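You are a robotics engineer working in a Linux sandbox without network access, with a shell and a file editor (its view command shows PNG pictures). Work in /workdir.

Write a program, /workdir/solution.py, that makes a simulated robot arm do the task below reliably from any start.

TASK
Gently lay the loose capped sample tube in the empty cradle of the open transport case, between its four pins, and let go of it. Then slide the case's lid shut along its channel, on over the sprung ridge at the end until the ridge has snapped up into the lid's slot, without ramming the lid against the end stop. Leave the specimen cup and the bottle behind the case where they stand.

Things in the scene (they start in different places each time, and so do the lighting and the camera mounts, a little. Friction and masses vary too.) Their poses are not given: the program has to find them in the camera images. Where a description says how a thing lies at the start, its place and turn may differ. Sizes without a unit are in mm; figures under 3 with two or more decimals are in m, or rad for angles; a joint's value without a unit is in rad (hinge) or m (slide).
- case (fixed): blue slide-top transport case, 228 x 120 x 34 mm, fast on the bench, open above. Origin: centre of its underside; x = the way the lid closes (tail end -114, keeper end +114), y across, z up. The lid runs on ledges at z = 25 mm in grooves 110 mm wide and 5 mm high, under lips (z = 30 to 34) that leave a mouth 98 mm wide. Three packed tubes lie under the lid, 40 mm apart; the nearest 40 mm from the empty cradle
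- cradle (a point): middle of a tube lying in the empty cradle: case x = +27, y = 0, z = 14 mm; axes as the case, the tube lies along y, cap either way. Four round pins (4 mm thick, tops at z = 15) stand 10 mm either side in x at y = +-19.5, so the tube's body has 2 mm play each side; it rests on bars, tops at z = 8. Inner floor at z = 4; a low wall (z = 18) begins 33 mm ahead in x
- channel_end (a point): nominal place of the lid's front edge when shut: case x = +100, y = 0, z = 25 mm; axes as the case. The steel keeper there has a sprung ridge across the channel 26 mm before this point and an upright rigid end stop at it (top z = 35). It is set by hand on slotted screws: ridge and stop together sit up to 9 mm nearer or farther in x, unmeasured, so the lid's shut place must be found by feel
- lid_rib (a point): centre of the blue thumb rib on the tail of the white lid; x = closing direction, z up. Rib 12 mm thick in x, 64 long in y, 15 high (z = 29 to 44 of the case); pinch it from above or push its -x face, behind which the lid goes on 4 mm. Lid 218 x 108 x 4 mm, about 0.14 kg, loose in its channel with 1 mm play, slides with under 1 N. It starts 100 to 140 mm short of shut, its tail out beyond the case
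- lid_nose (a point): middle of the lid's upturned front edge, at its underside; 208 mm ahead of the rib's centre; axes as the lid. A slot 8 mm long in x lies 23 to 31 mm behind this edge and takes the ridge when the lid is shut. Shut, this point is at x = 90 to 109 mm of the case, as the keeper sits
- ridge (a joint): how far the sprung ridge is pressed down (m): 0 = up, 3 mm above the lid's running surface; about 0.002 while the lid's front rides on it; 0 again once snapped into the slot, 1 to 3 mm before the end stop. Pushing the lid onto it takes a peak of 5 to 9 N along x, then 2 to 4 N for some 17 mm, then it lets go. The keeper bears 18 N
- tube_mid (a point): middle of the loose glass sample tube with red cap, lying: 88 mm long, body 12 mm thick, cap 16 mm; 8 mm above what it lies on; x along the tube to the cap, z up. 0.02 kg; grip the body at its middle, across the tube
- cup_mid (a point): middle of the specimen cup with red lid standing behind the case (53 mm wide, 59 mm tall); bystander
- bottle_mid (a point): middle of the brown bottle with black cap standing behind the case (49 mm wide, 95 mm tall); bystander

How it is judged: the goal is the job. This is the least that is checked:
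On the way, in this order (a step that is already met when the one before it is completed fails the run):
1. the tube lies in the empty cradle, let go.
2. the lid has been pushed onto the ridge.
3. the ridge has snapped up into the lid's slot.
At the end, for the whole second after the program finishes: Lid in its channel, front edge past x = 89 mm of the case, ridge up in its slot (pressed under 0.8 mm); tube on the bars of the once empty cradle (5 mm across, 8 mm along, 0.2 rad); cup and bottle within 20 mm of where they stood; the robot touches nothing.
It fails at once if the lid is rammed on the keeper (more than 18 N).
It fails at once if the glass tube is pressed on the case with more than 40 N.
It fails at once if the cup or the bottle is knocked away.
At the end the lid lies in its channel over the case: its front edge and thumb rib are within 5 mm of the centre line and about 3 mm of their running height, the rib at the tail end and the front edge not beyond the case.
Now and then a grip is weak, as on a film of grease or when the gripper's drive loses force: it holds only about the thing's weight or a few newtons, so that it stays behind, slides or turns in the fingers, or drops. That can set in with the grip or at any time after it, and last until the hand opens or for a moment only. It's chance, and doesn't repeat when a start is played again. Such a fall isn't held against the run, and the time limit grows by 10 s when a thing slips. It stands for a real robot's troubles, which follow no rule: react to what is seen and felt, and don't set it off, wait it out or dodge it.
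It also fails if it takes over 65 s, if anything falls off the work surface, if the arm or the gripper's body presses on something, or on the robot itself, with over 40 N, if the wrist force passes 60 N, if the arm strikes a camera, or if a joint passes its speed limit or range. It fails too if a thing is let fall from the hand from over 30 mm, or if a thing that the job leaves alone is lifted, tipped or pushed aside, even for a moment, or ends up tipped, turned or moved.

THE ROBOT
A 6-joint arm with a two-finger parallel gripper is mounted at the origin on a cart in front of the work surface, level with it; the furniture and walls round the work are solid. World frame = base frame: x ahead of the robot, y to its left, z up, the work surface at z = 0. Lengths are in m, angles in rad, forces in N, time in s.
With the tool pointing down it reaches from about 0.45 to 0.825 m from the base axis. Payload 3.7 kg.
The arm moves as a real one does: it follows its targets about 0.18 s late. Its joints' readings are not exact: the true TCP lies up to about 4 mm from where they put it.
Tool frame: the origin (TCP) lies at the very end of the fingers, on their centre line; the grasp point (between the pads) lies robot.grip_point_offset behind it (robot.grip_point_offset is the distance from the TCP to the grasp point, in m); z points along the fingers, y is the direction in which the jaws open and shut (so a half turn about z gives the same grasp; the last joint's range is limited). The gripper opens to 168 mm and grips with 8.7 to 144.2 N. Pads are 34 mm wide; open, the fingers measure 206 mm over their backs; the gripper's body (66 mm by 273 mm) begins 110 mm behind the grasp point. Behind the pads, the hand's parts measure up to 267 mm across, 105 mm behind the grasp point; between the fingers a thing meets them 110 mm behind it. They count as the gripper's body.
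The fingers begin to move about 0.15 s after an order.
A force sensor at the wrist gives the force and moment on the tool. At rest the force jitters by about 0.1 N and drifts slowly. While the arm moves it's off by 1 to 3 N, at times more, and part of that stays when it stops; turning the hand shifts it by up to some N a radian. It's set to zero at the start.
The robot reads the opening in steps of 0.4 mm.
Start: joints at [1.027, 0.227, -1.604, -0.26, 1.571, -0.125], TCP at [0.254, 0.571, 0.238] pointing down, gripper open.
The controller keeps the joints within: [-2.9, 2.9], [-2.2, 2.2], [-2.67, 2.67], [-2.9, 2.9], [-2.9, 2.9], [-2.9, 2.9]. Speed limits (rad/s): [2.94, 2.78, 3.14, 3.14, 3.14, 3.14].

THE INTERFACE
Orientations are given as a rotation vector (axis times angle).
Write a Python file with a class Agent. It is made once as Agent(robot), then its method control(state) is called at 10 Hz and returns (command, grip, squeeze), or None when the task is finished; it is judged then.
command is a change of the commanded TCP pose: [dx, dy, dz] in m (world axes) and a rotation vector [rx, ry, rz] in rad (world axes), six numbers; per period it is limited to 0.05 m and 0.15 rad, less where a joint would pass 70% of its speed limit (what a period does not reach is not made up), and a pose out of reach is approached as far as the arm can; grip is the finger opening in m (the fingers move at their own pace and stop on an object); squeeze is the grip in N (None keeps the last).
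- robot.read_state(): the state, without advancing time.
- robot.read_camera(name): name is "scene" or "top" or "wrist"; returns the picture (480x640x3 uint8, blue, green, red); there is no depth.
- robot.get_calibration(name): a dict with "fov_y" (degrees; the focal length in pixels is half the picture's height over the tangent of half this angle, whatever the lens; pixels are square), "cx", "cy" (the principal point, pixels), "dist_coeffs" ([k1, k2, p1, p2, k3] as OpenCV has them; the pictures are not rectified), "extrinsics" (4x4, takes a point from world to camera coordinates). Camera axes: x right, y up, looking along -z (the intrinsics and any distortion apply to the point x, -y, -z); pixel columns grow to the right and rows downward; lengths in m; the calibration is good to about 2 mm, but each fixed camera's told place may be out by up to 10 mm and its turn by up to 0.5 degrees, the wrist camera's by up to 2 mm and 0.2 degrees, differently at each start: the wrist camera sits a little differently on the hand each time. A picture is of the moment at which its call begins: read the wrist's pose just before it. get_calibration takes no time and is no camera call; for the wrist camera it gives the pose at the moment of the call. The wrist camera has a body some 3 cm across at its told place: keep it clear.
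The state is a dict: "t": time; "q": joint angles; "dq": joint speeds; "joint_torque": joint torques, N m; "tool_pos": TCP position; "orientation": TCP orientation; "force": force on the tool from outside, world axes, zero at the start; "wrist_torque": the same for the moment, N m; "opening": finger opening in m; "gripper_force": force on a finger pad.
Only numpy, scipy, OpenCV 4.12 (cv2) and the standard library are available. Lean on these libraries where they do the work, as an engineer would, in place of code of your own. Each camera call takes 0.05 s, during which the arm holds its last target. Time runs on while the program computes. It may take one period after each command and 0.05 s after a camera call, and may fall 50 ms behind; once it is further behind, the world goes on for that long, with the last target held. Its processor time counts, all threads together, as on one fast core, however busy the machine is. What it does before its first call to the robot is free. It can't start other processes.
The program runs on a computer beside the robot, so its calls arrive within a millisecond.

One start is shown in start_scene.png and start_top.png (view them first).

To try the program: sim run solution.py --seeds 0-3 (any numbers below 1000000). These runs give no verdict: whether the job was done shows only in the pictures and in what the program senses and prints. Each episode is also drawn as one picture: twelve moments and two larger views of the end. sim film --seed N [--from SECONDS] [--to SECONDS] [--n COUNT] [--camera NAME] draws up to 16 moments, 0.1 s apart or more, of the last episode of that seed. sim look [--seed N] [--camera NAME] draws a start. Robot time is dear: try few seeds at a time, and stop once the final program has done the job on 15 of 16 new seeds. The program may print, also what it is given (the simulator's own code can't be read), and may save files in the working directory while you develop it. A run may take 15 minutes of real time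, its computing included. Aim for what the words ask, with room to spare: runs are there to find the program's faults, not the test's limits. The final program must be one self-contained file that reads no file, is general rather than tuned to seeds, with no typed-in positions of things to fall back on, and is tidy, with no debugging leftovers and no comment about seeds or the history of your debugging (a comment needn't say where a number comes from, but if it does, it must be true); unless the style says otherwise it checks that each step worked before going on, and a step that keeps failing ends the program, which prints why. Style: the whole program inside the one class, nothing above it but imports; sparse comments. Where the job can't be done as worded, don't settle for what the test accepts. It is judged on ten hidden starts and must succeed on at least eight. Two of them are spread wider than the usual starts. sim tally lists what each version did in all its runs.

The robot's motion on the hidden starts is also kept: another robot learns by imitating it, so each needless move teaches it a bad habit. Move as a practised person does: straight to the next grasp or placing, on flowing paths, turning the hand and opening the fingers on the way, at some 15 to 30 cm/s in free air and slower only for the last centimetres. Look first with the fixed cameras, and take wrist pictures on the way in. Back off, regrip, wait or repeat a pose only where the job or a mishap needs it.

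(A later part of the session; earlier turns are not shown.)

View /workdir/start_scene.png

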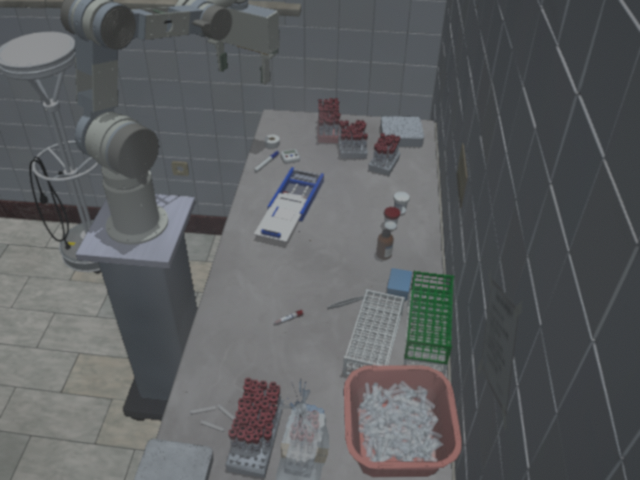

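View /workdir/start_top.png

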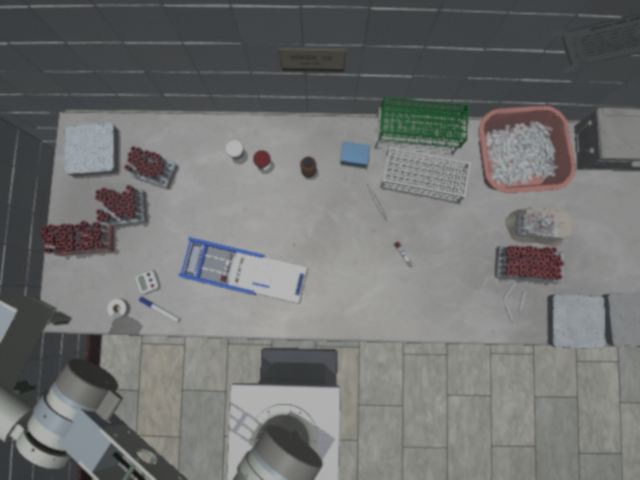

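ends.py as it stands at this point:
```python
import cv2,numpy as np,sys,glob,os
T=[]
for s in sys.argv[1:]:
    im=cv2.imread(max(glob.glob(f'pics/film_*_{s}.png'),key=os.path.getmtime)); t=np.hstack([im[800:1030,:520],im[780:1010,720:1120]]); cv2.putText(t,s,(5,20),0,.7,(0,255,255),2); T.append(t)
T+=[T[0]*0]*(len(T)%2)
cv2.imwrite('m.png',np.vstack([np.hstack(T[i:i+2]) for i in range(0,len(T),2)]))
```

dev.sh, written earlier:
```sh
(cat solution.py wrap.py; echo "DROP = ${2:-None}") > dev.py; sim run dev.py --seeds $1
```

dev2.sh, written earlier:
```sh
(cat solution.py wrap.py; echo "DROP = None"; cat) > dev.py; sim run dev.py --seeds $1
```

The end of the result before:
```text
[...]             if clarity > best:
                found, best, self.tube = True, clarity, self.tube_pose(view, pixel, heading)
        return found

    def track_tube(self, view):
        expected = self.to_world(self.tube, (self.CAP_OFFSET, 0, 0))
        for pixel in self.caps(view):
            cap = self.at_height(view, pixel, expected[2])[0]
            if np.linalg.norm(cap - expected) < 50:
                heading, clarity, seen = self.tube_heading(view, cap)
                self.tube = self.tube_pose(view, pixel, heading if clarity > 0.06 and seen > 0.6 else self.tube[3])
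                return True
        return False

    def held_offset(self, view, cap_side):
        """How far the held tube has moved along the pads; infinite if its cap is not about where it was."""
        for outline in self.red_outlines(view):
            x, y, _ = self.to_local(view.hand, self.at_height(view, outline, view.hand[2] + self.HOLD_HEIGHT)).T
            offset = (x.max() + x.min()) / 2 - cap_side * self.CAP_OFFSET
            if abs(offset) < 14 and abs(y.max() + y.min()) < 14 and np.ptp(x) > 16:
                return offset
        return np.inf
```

```bash
cd /workdir && sed -n 322,545p solution.py
```

View /workdir/m.png

```text
        return arrived and seen

    def shut_lid(self):
        for _ in range(3):
            shut = False
            if (yield from self.travel([], self.at_rib, lambda _: self.pad_force > 3, short=3)):
                shut = yield from self.push_lid()
            back = self.target - self.along_case(7)
            yield from self.travel([back], lambda: back + 45 * self.UP, end_speed=60)
            if shut:
                return
            yield from self.hold(3)
            if not self.find_rib(self.look("wrist")):
                raise RuntimeError("the lid's rib is not in sight")
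        raise RuntimeError("the lid does not snap shut")

    def push_lid(self):
        """Pushes the rib with the rear pad: onto the ridge, through the snap, to a light touch of the stop."""
        x = self.to_local(self.case, self.target[:3])[0]
        speed, ridge, riding, snapped = 0.0, None, [], False
        while True:
            reach = self.RIB_TO_NOSE + self.RIB_HALF - self.gap / 2
            nose = self.to_local(self.case, self.hand[:3])[0] + reach
            push = 2 * self.pad_force  # the gripper reports the mean of its two pads
            if ridge is None:
                if push > 1.5 and nose > self.FREE_RUN:
                    ridge = nose
            elif nose > ridge + 14 and riding:
                snapped |= push < 0.5 * np.median(riding)
                at_stop = push > (1.5 if snapped else np.median(riding) + 3.5)
                if at_stop and nose > 87 and (snapped or nose > ridge + 19):
                    self.report(f"the lid is shut at x = {nose:.0f} mm, {nose - ridge:.0f} mm after meeting the ridge")
                    return True
            elif nose > ridge + 7:
                riding.append(push)
            if push > 12 or nose > 116:
                self.report(f"the lid has not shut at x = {nose:.0f} mm, under {push:.0f} N")
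                return False
            if ridge is None:
                speed = min(speed + 40, 150, 25 + 4 * max(0, self.FREE_RUN - x - reach))
            else:
                speed = np.clip(4 * (ridge + 19 - x - reach), self.CREEP, 25)
            x += speed * self.PERIOD
            yield self.command(self.case_goal(x, 0, self.PUSH_HEIGHT))

    # Moving

    def command(self, pose):
        self.stride, self.target = pose - self.target, np.array(pose)
        return [*self.stride[:3] / 1000, 0, 0, self.stride[3]], self.opening / 1000, self.SQUEEZE

    def hold(self, periods):
        """Stays put, after braking if the hand is still under way."""
        for _ in range(periods):
            yield self.command(self.target + 0.5 * self.stride * (np.abs(self.stride[:3]).max() > 8))

    def travel(self, via, goal, watch=None, short=0.0, top_speed=CRUISE, end_speed=30.0):
        """Follows a smooth curve past the via points to within short of goal(), which may shift on the way.

        watch(distance left) is called every period; if it returns True the move is broken off.
        """
        start, aim = self.target.copy(), goal()
        corners = np.array([start, *via, aim])[:, :3]
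        degree = min(2, len(corners) - 1)
        knots = np.pad(np.linspace(0, 1, len(corners) - degree + 1), degree, "edge")
        path = BSpline(knots, corners, degree)(np.linspace(0, 1, 300))
        lengths = np.append(0, np.cumsum(np.linalg.norm(np.diff(path, axis=0), axis=1)))
        total, turn = lengths[-1], aim[3] - start[3]
        turning = max(total - 2 * short, total - short - 20, 1e-6)
        top_speed = min(top_speed, max(15, turning * self.TURN_RATE / (1.5 * abs(turn) + 1e-6)))
        speed = max(np.linalg.norm(self.stride[:3]) / self.PERIOD, 12)
        done, shift = 0.0, np.zeros(4)
        while done < total - short or abs(goal()[3] - self.target[3]) > 0.08 or max(abs(goal() - aim - shift)) > 4:
            left = total - done
            if watch and watch(left):
                return False
            speed = min(top_speed, 1.7 * speed, speed + self.ACCELERATION * self.PERIOD, end_speed + self.EASING * left)
            if left > short:
                done = min(total, done + speed * self.PERIOD)
            shift += np.clip(0.4 * (goal() - aim - shift), -9, 9)
            share = min(1, done / turning) if left > short else 1
            yaw = start[3] + turn * share ** 2 * (3 - 2 * share)
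            pose = shift + [*(np.interp(done, lengths, axis) for axis in path.T), yaw]
            pose[3] = self.target[3] + np.clip(pose[3] - self.target[3], -0.14, 0.14)
            yield self.command(pose)
        return True

    def lower(self, goal, watch=None, slow=0.0, beyond=0.0, limit=2.5):
        """Goes straight down to goal(), creeping for the last slow mm and up to beyond past it.

        Returns what ended the move: "reached", "watch", or a touch of the "fingers" or of the "load".
        """
        resting = self.SQUEEZE if self.opening == 0 else 0
        lifts, trim, aim = [self.lift], np.zeros(4), goal()
        while True:
            height = self.hand[2] - goal()[2]
            called_off = bool(watch and watch(height))
            fingers = self.pad_force > resting + 0.6
            if called_off or fingers or self.lift - np.median(lifts[-8:]) > limit + 0.3 * max(0, height - slow):
                # The target runs ahead of the hand, so it has to be taken back.
                yield self.command(self.above(self.target, self.hand[2] + (3 if called_off else -0.3)))
                self.stride[:] = 0
                return "watch" if called_off else "fingers" if fingers else "load"
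            if height < 1 - beyond or self.target[2] < goal()[2] - beyond - 4:
                return "reached"
            lifts.append(self.lift)
            if height < slow + 25:
                trim[:2] += np.clip(0.2 * (aim - self.hand)[:2], -0.3, 0.3)
            aim = goal()
            pose = self.target + np.clip(0.6 * (aim + trim - self.target), (-6, -6, 0, -0.1), (6, 6, 0, 0.1))
            pose[2] -= self.PERIOD * (self.CREEP + self.EASING * max(0, self.target[2] - aim[2] - slow))
            yield self.command(pose)

    @staticmethod
    def due(marks, value):
        """Drops the marks that a falling value has passed; True if there were any."""
        passed = bool(marks) and value < marks[0]
        marks[:] = [mark for mark in marks if mark <= value]
        return passed

    # Geometry

    @staticmethod
    def wrap(angle, period):
        return (angle + period / 2) % period - period / 2

    @staticmethod
    def axes(yaw):
        return Rotation.from_rotvec([0, 0, yaw]).as_matrix()

    @staticmethod
    def hand_pose(state):
        x_axis = Rotation.from_rotvec(state["orientation"]).as_matrix()[:, 0]
        return np.append(1000 * np.array(state["tool_pos"]), np.arctan2(x_axis[1], x_axis[0]))

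    @staticmethod
    def above(pose, z):
        return np.array([pose[0], pose[1], z, pose[3]])

    def to_world(self, pose, points):
        return np.asarray(points, float) @ self.axes(pose[3]).T + pose[:3]

    def to_local(self, pose, points):
        return (np.asarray(points, float) - pose[:3]) @ self.axes(pose[3])

    def along_case(self, distance):
        return np.append(self.axes(self.case[3])[:, 0] * distance, 0)

    def case_goal(self, x, y, z):
        """Hand pose at a point of the case, the jaws along the channel and the camera away from the arm."""
        point = self.to_world(self.case, (x, y, z))
        radial = np.arctan2(point[1], point[0])
        return np.append(point, radial + self.wrap(self.case[3] + np.pi / 2 - radial, np.pi))

    def at_rib(self):
        return self.case_goal(self.rib, 0, self.PUSH_HEIGHT)

    def footprint(self, pose, half_x, half_y):
        """Case coordinates x, y, z of points covering a rectangle round pose."""
        grid = np.mgrid[-1:1:25j, -1:1:25j, 0:0:1j].reshape(3, -1).T * (half_x, half_y, 0)
        return self.to_local(self.case, self.to_world(pose, grid)).T

    def lid_overlap(self, pose, half_x, half_y):
        """How far a rectangle on the bench reaches under the lid's tail, with a margin; 0 if it is clear."""
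        x, y, z = self.footprint(pose, half_x, half_y)
        return np.max(x[(np.abs(y) < 59) & (x < -90) & (z < 7)] - self.rib + self.RIB_TO_TAIL + 6, initial=0)

    def grip_pose(self, offset):
        return np.append(self.to_world(self.tube, (offset, 0, -self.HOLD_HEIGHT)), self.tube[3])

    def blocked(self, pose, opening):
        """Whether the lid's tail or the case is in the way of fingers coming down to the bench at pose."""
        size = self.FINGER_HALF_WIDTH, opening / 2 + self.FINGER
        x, y, z = self.footprint(pose, *size)
        return self.lid_overlap(pose, *size) > 0 or np.any((np.abs(x) < 118) & (np.abs(y) < 64) & (z < 7))

    def grip_offset(self):
        """The place nearest the tube's middle where the fingers have room, or None."""
        offsets = (0, 14, -14, 22, -22, 30, -30, 36, -36)
        return next((offset for offset in offsets if not self.blocked(self.grip_pose(offset), self.NARROW)), None)

    def tube_covered(self):
        if self.tube is None or self.lid_overlap(self.grip_pose(0), 0, 0) > 0:
            return True
        return self.grip_offset() is None and self.lid_overlap(self.grip_pose(0), 44, 40) > 0

    def askew(self, heading):
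        """Angle between a tube's heading and the cradle's."""
        return abs(self.wrap(heading - self.case[3] - np.pi / 2, np.pi))

    def tube_in_cradle(self):
        off = np.abs(self.to_local(self.case, self.tube[:3]) - self.CRADLE)
        return np.all(off < (5.5, 7, 1)) and self.askew(self.tube[3]) < 0.18

    # Cameras

    def look(self, name):
        state = self.robot.read_state()
        calibration = self.robot.get_calibration(name)
        image = self.robot.read_camera(name).astype(np.float32)
        focal = image.shape[0] / 2 / np.tan(np.radians(calibration["fov_y"]) / 2)
        pose = np.linalg.inv(np.diag([1, -1, -1, 1]) @ calibration["extrinsics"])
        view = SimpleNamespace(
            name=name, image=image, focal=focal, axes=pose[:3, :3], centre=1000 * pose[:3, 3],
            matrix=np.array([[focal, 0, calibration["cx"]], [0, focal, calibration["cy"]], [0, 0, 1]]),
            distortion=np.array(calibration["dist_coeffs"], float),
            hand=self.hand_pose(state), tool_axes=Rotation.from_rotvec(state["orientation"]).as_matrix(),
            gap=1000 * state["opening"], hidden=np.zeros(image.shape[:2], np.uint8))
        if name == "wrist":
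            view.centre -= view.tool_axes @ self.mount_error
            self.mask_hand(view)
        return view

    def mask_hand(self, view):
        """Marks what the pads, the fingers, their slides and the gripper's body hide."""
        for side in (1, -1):
            for near, far, low, high in ((0, 11, 1, -64), (8, 21, 1, -125), (8, 75, -114, -125)):
                box = [(x, side * (view.gap / 2 + y), z) for x in (-18, 19) for y in (near, far) for z in (low, high)]
                outline = cv2.convexHull(np.int32(np.round(self.project(view, self.on_tool(view, box)))))
                cv2.fillConvexPoly(view.hidden, outline, 1)
        view.hidden[int(self.project(view, self.on_tool(view, (29, 0, -121)))[1]):] = 1

    @staticmethod
    def on_tool(view, points):
```

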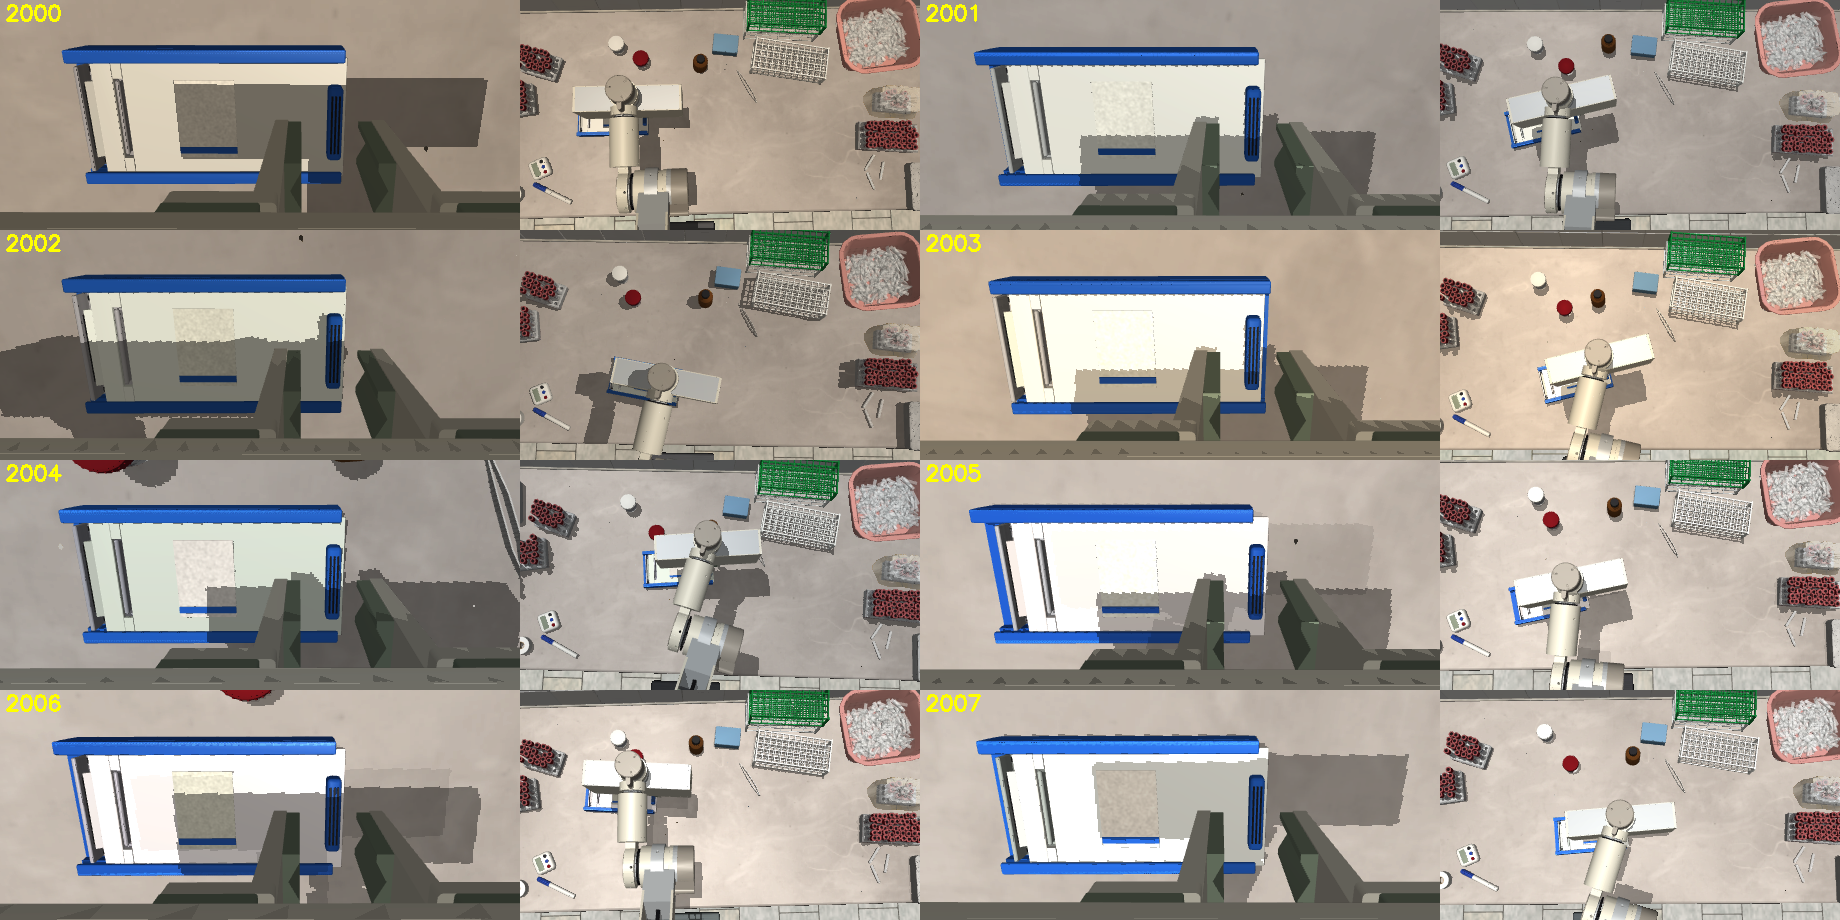

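```bash
cd /workdir && sim run solution.py --seeds 2012-2015 && python3 ends.py 2008 2009 2010 2011 2012 2013 2014 2015; sim tally | tail -30
```

```text
seed 2012: ran (19.05 s)
  peaks (forces smoothed over 0.04 s; joint_speed as a share of its limit): {'wrist_N': 12.48, 'joint_speed': 0.5}
  printed:
    13.2 s: the tube lies in the cradle
    17.1 s: the lid is shut at x = 106 mm, 22 mm after meeting the ridge
seed 2013: ran (20.55 s)
  peaks (forces smoothed over 0.04 s; joint_speed as a share of its limit): {'wrist_N': 10.3, 'joint_speed': 0.28}
  printed:
    14.7 s: the tube lies in the cradle
    18.6 s: the lid is shut at x = 106 mm, 22 mm after meeting the ridge
seed 2014: ran (18.95 s)
  peaks (forces smoothed over 0.04 s; joint_speed as a share of its limit): {'wrist_N': 10.49, 'joint_speed': 0.55}
  printed:
    13.1 s: the tube lies in the cradle
    16.9 s: the lid is shut at x = 105 mm, 23 mm after meeting the ridge
seed 2015: stopped at 8.57 s: the force at the wrist passed 60 N (8.57 s)
  peaks (forces smoothed over 0.04 s; joint_speed as a share of its limit): {'wrist_N': 62.78, 'joint_speed': 0.24}
  printed:
    0.0 s: the tube is not clear of the lid's tail
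seed 2012 drawn, picture: /workdir/pics/film_53_2012.png
seed 2013 drawn, picture: /workdir/pics/film_53_2013.png
seed 2014 drawn, picture: /workdir/pics/film_53_2014.png
seed 2015 drawn, picture: /workdir/pics/film_53_2015.png
4 run
versions 1-9: 16 runs
version 10, dev.py: 1 runs, on seeds 6; peak wrist force 10 N, highest fall 57 mm, largest shift of a thing to be left alone 0 mm
version 11, dev.py: 1 runs, on seeds 7; peak wrist force 9 N, highest fall 59 mm, largest shift of a thing to be left alone 0 mm
version 12, dev.py: 1 runs, on seeds 9; peak wrist force 26 N, highest fall 67 mm, largest shift of a thing to be left alone 0 mm
version 13, dev.py: 1 runs, on seeds 10; peak wrist force 7 N, highest fall 25 mm, largest shift of a thing to be left alone 0 mm
version 14, dev.py: 2 runs, on seeds 2,32; peak wrist force 67 N, highest fall 0 mm, largest shift of a thing to be left alone 0 mm
version 15, dev.py: 1 runs, on seeds 12; peak wrist force 9 N, highest fall 0 mm, largest shift of a thing to be left alone 0 mm
version 16, dev.py: 1 runs, on seeds 13; peak wrist force 13 N, highest fall 0 mm, largest shift of a thing to be left alone 0 mm
version 17, dev.py: 1 runs, on seeds 32; peak wrist force 62 N, highest fall 0 mm, largest shift of a thing to be left alone 0 mm
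version 18, dev.py: 2 runs, on seeds 18,32; peak wrist force 9 N, highest fall 0 mm, largest shift of a thing to be left alone 0 mm
version 19, solution.py: 6 runs, on seeds 1000-1005; peak wrist force 12 N, highest fall 0 mm, largest shift of a thing to be left alone 0 mm
version 20, dev.py: 4 runs, on seeds 32,65,110,122; peak wrist force 11 N, highest fall 0 mm, largest shift of a thing to be left alone 0 mm
version 21, solution.py as it stands: 16 runs, on seeds 2000-2015; peak wrist force 63 N, highest fall 0 mm, largest shift of a thing to be left alone 8 mm
```

View /workdir/pics/film_53_2015.png

View /workdir/m.png

```bash
cd /workdir && ls; sim look --seed 2015 --camera top; sim look --seed 2015 --camera scene
```

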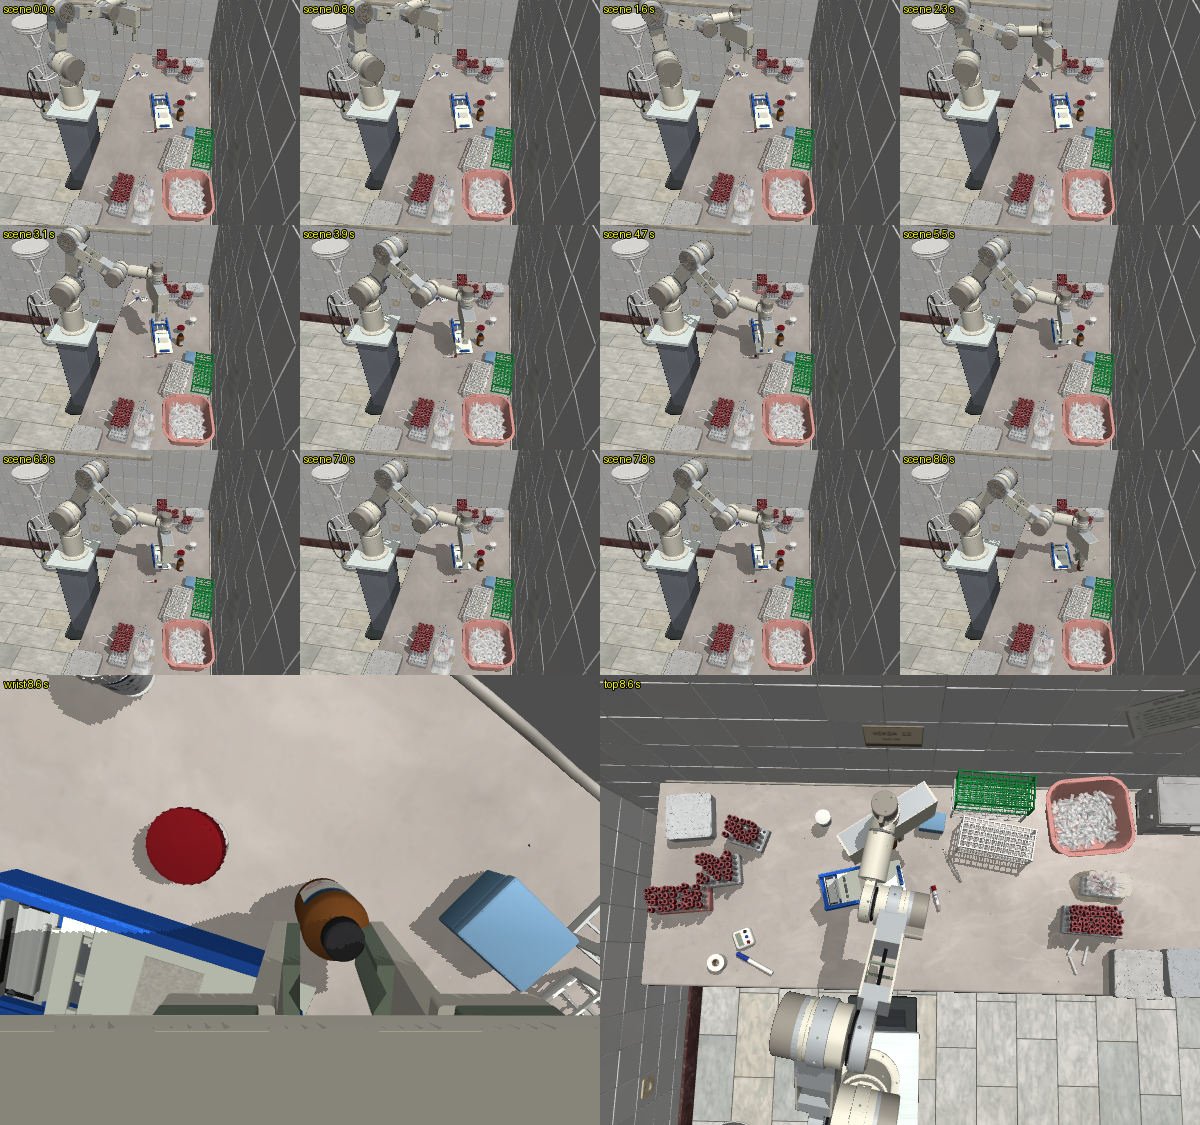

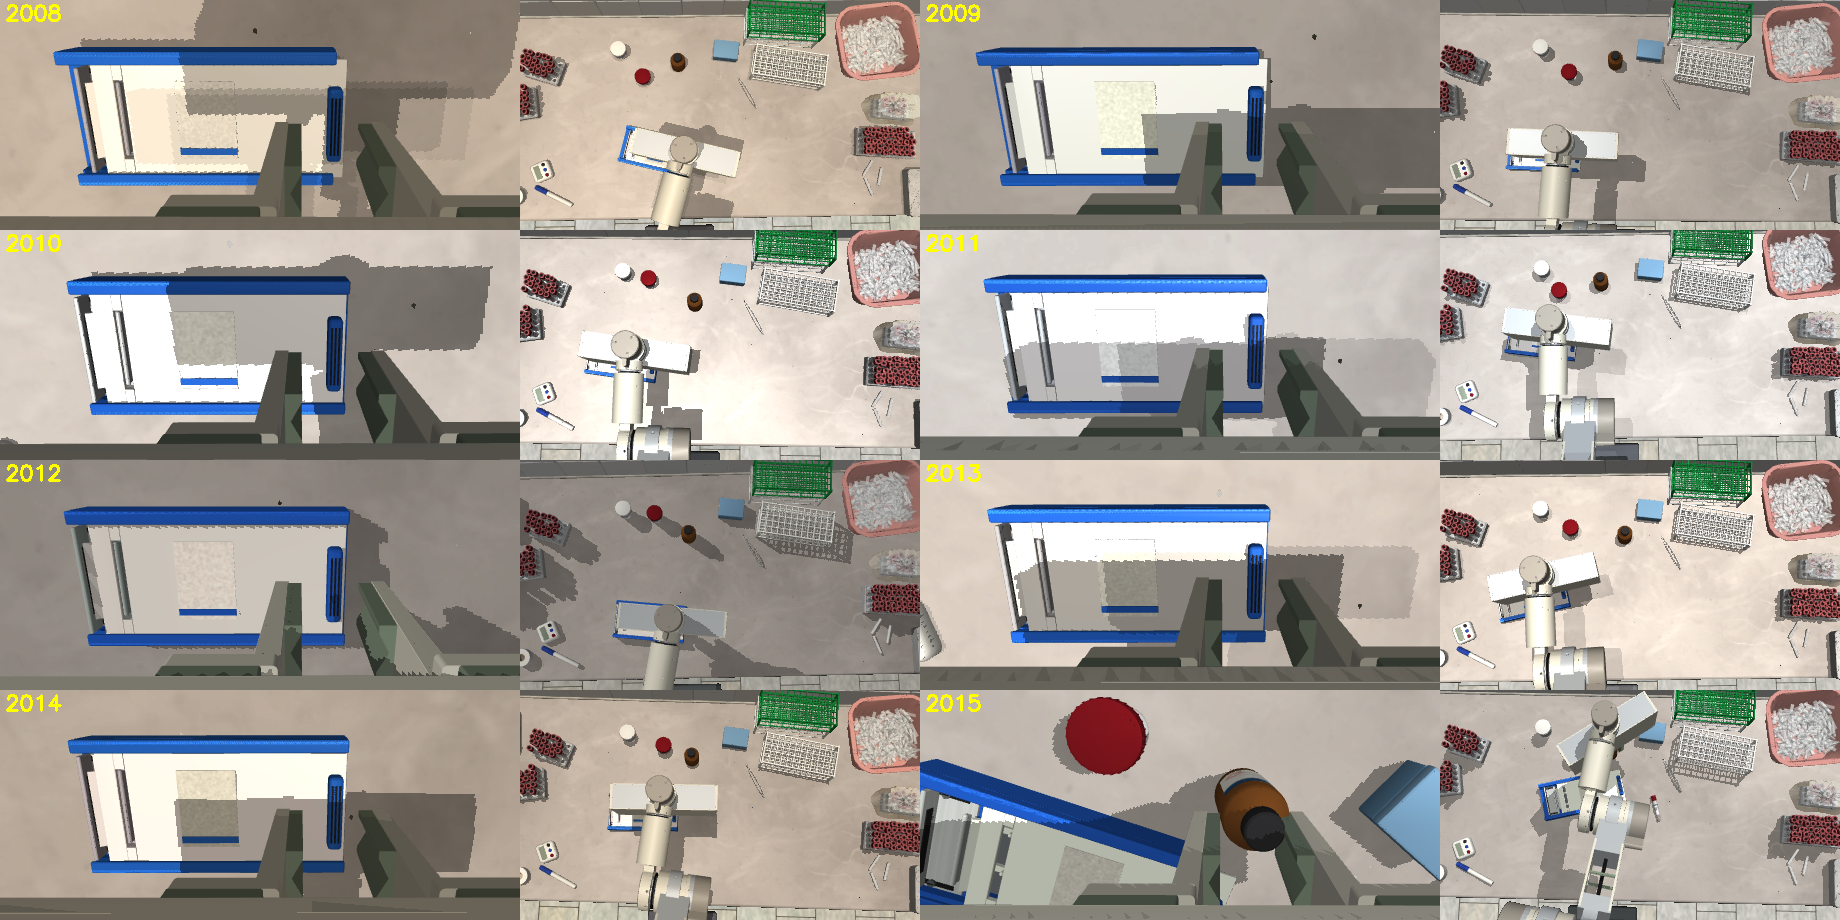

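```text
a.py
an.py
an2.py
an3.py
an4.py
an5.py
an6.py
an7.py
b.py
c.py
d
dev.py
dev.sh
dev2.sh
e.py
ends.py
lg.py
lib.py
looks
m.png
m2.png
old1.py
old2.py
pics
probe0.py
probe1.py
solution.py
start_scene.png
start_top.png
t_top.py
t_top2.py
vw.py
wrap.py
picture: /workdir/pics/look_181.png
picture: /workdir/pics/look_182.png
```

View /workdir/pics/look_181.png

```bash
cd /workdir && sim film --seed 2015 --from 6.4 --to 8.0 --n 6 --camera wrist; cat wrap.py dev.sh dev2.sh lib.py; ls d | head -50; ls d | wc -l; ls looks | wc -l
```

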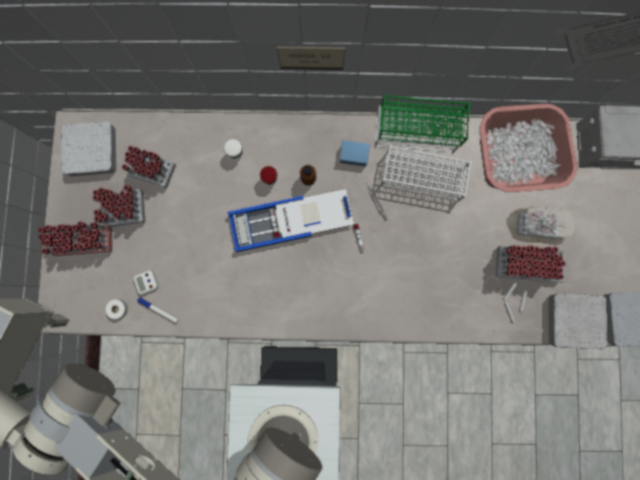

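```text
picture: /workdir/pics/part_4_2015.png

import pickle, time as _time
_Base = Agent
class _Rec:
    def __init__(s, r): s.r=r; s.pics=[]; s.grip_point_offset=r.grip_point_offset
    def read_state(s): s.st=s.r.read_state(); return s.st
    def get_calibration(s,n): s.c=s.r.get_calibration(n); return s.c
    def read_camera(s,n):
        im=s.r.read_camera(n); s.pics.append((n,im,s.c,s.st)); return im
class Agent(_Base):
    def __init__(s, robot):
        np.set_printoptions(precision=2, suppress=True)
        s.rec=_Rec(robot); s.log=[]; s.tdrop=None; super().__init__(s.rec)
    def control(s, st):
        s.st=st
        c=None
        try:
            c=super().control(st)
            if c is not None and DROP is not None:
                x=s.to_local(s.case,s.hand[:3])
                if s.tdrop is None and 9<s.gap<14 and s.opening==0 and DROP(x,s): s.tdrop=s.time; print('DROP',s.time,x)
                if s.tdrop is not None and s.time<s.tdrop+0.25: c=(c[0],0.02,c[2])
            return c
        finally:
            s.log.append((st,s.target.copy(),np.array(s.case),s.opening))
            if c is None: pickle.dump((s.log,s.rec.pics,s.mount_error),open(f'/workdir/d/r_{s.rec.pics[0][2]["extrinsics"][0,3]*-1e5%1e4:04.0f}_{_time.time():.0f}.pkl','wb')); print('REC',f'{s.rec.pics[0][2]["extrinsics"][0,3]*-1e5%1e4:04.0f}')
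(cat solution.py wrap.py; echo "DROP = ${2:-None}") > dev.py; sim run dev.py --seeds $1
(cat solution.py wrap.py; echo "DROP = None"; cat) > dev.py; sim run dev.py --seeds $1
import pickle,glob,numpy as np,cv2
from scipy.spatial.transform import Rotation as R
np.set_printoptions(precision=4,suppress=True,linewidth=200)
def K(c):
    f=240/np.tan(np.radians(c['fov_y'])/2); return np.array([[f,0,c['cx']],[0,f,c['cy']],[0,0,1]])
def proj(c,P):
    E=np.diag([1,-1,-1,1])@c['extrinsics']
    return cv2.projectPoints(np.asarray(P,float).reshape(-1,3),cv2.Rodrigues(E[:3,:3])[0],E[:3,3],K(c),c['dist_coeffs'])[0].reshape(-1,2)
def tool(st):
    T=np.eye(4); T[:3,:3]=R.from_rotvec(st['orientation']).as_matrix(); T[:3,3]=st['tool_pos']; return T
def ray(c,uv):
    n=cv2.undistortPoints(np.array(uv,float).reshape(-1,1,2),K(c),c['dist_coeffs']).reshape(-1,2)
    T=np.linalg.inv(np.diag([1,-1,-1,1])@c['extrinsics'])
    return T[:3,3], np.c_[n,np.ones(len(n))]@T[:3,:3].T
an_6437.png
an_7059.png
an_8558.png
h_c150.png
h_t40.png
p0_1799222246.672.pkl
p1.pkl
p1_c150.png
p1_c50.png
p1_c50b.png
p1_c90.png
p1_mv.png
p1_rib.png
p1_sc.png
p1_t120.png
p1_t40.png
r_0700_1799225399.pkl
r_0892_1799223965.pkl
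r_2096_1799223714.pkl
r_54.7888_1799223144.pkl
r_54.7888_1799223434.pkl
r_54.7888_1799223435.pkl
r_6054_1799224493.pkl
r_6172_1799224791.pkl
r_6437_1799223519.pkl
r_6437_1799224453.pkl
r_6904_1799223719.pkl
r_7046_1799224025.pkl
r_7059_1799223521.pkl
r_7060_1799223891.pkl
r_7367_1799223913.pkl
r_7562_1799223719.pkl
r_7562_1799224548.pkl
r_7562_1799224793.pkl
r_7562_1799225406.pkl
r_7966_1799223870.pkl
r_8510_1799225400.pkl
r_8526_1799224044.pkl
r_8558_1799223514.pkl
r_8964_1799225409.pkl
r_9891_1799223713.pkl
r_9925_1799224472.pkl
r_9975_1799223989.pkl
v_c150.png
v_c50.png
v_c50b.png
v_c90.png
v_rib.png
48
178
```

View /workdir/pics/part_4_2015.png

```bash
cd /workdir && cat t_top2.py an7.py; ls looks | head -5
```

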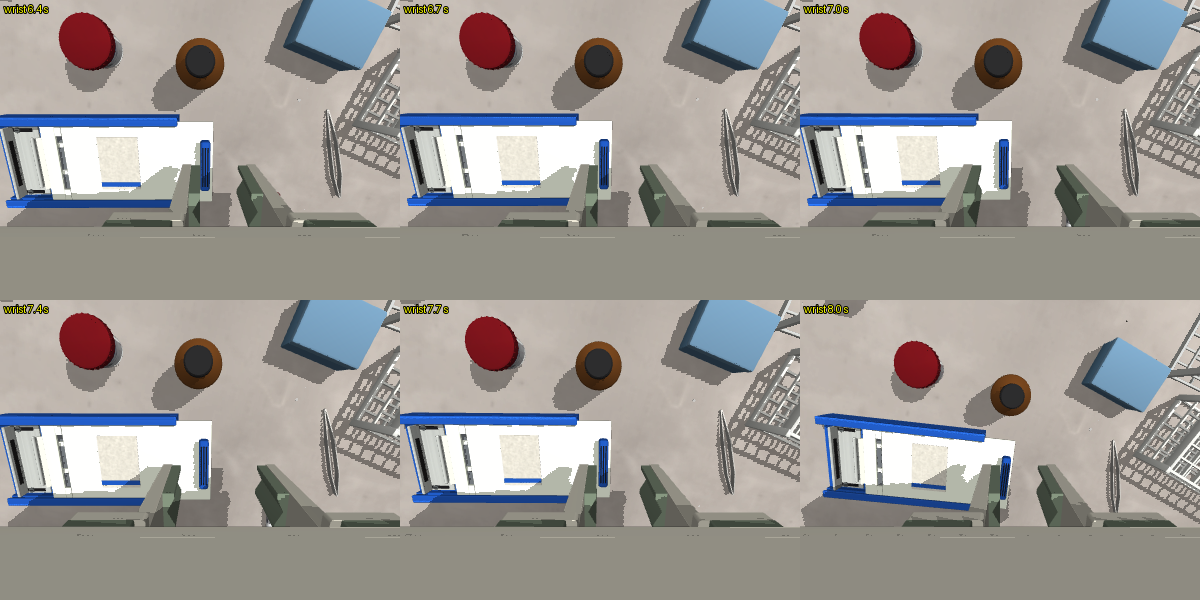

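```text
from lib import *
from solution import Agent
d=pickle.load(open(glob.glob('d/p0*')[0],'rb'))
class Rb:
    def read_state(s): return s.st
    def get_calibration(s,n): return s.c
    def read_camera(s,n): return s.im
r=Rb(); r.st=d['st']; a=Agent(r); r.c=d['top'][1]; T=[]
for s in range(44):
    r.im=cv2.imread(f'looks/top_{s}.png'); v=a.look('top')
    for uv,area,hull in a.red_spots(v):
        p=a.at_height(v,uv,8)[0]; A=a.cap_area(v,area,p)
        if 120<A<500 and 350<np.hypot(*p[:2])<830 and p[1]<-100:
            h,sc,_=a.tube_heading(v,p); x,y=np.int32(uv); t=cv2.resize(r.im[y-32:y+32,x-32:x+32],None,fx=3.3,fy=3.3,interpolation=cv2.INTER_CUBIC)
            e=a.project(v,p-90*np.array([[np.cos(h),np.sin(h),0]]))[0]; cv2.circle(t,tuple(np.int32((e-(x-32.5,y-32.5))*3.3).tolist()),2,(0,255,0),-1)
            cv2.putText(t,f'{s} {sc:.3f}',(2,14),0,.5,(0,255,255)); T.append(t)
T+=[T[0]*0]*(-len(T)%9)
cv2.imwrite('m.png',np.vstack([np.hstack(T[i:i+9]) for i in range(0,len(T),9)]))
from lib import *
from solution import Agent
class Rb:
    def read_state(s): return s.st
    def get_calibration(s,n): return s.c
    def read_camera(s,n): return s.im
d=pickle.load(open(glob.glob('d/p0*')[0],'rb'))
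r=Rb(); r.st=d['st']; r.c=d['top'][1]; T=[];S=[]
for s in range(44,164):
    a=Agent(r); r.im=cv2.imread(f'looks/top_{s}.png'); v=a.look('top'); ok=a.find_case(v) and a.find_rib(v) and a.find_tube(v)
    if not ok: print(s,'FAIL',a.case,a.rib); continue
    c=sorted([(round(a.tube_heading(v,a.at_height(v,p,14)[0])[1],3),a.at_height(v,p,14)[0].round()[:2].tolist()) for p in a.caps(v)])
    ov=a.lid_overlap(a.tube-[0,0,5,0],17,31)
    if len(c)>1 or c[0][0]<.04 or ov: print(s,c,'overlap',round(ov))
    S.append([*a.case[[0,1,3]],a.rib+208,*a.tube[:2],min(np.hypot(*a.to_world(a.case,(x,0,0))[:2]) for x in np.linspace(a.rib,-90,9))])
    uv=a.project(v,a.tube[:3]); x,y=np.int32(uv); t=cv2.resize(r.im[y-24:y+24,x-24:x+24],None,fx=2.5,fy=2.5,interpolation=cv2.INTER_CUBIC)
    for e in a.project(v,a.to_world(a.tube,[(52,0,0),(-52,0,0)])): cv2.circle(t,tuple(np.int32((e-(x-24.5,y-24.5))*2.5).tolist()),2,(0,255,0),-1)
    cv2.putText(t,f'{s}',(2,12),0,.4,(0,255,255)); T.append(t)
print(np.min(S,0),np.max(S,0))
T+=[T[0]*0]*(-len(T)%15)
cv2.imwrite('m.png',np.vstack([np.hstack(T[i:i+15]) for i in range(0,len(T),15)]))
scene_110.png
scene_122.png
top_0.png
top_1.png
top_10.png
```

```bash
cd /workdir && cp solution.py old3.py && bash dev2.sh 2015 <<'EOF'
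_A=Agent
class Agent(_A):
    def survey(s):
        super().survey(); print('survey', s.case, s.rib, s.tube, s.to_local(s.case,s.tube[:3]))
    def pick(s):
        print('pick', s.tube, s.to_local(s.case,s.tube[:3])); raise RuntimeError('diagnostic stop'); yield
EOF
```

```text
seed 2015: ran (8.55 s)
  peaks (forces smoothed over 0.04 s; joint_speed as a share of its limit): {'wrist_N': 2.49, 'joint_speed': 0.19}
  printed:
    survey [631.12  57.74  -1.7    1.8 ] -231.38838827941927 [ 622.22 -162.74    5.8     4.9 ] [-212.47   59.52    7.5 ]
    0.0 s: the tube is not clear of the lid's tail
    pick [750.49 -53.69   5.8    0.59] [-141.69 -103.41    7.5 ]
    7.2 s: stopped, diagnostic stop
    REC 0025
seed 2015 drawn, picture: /workdir/pics/film_54_2015.png
1 run
```

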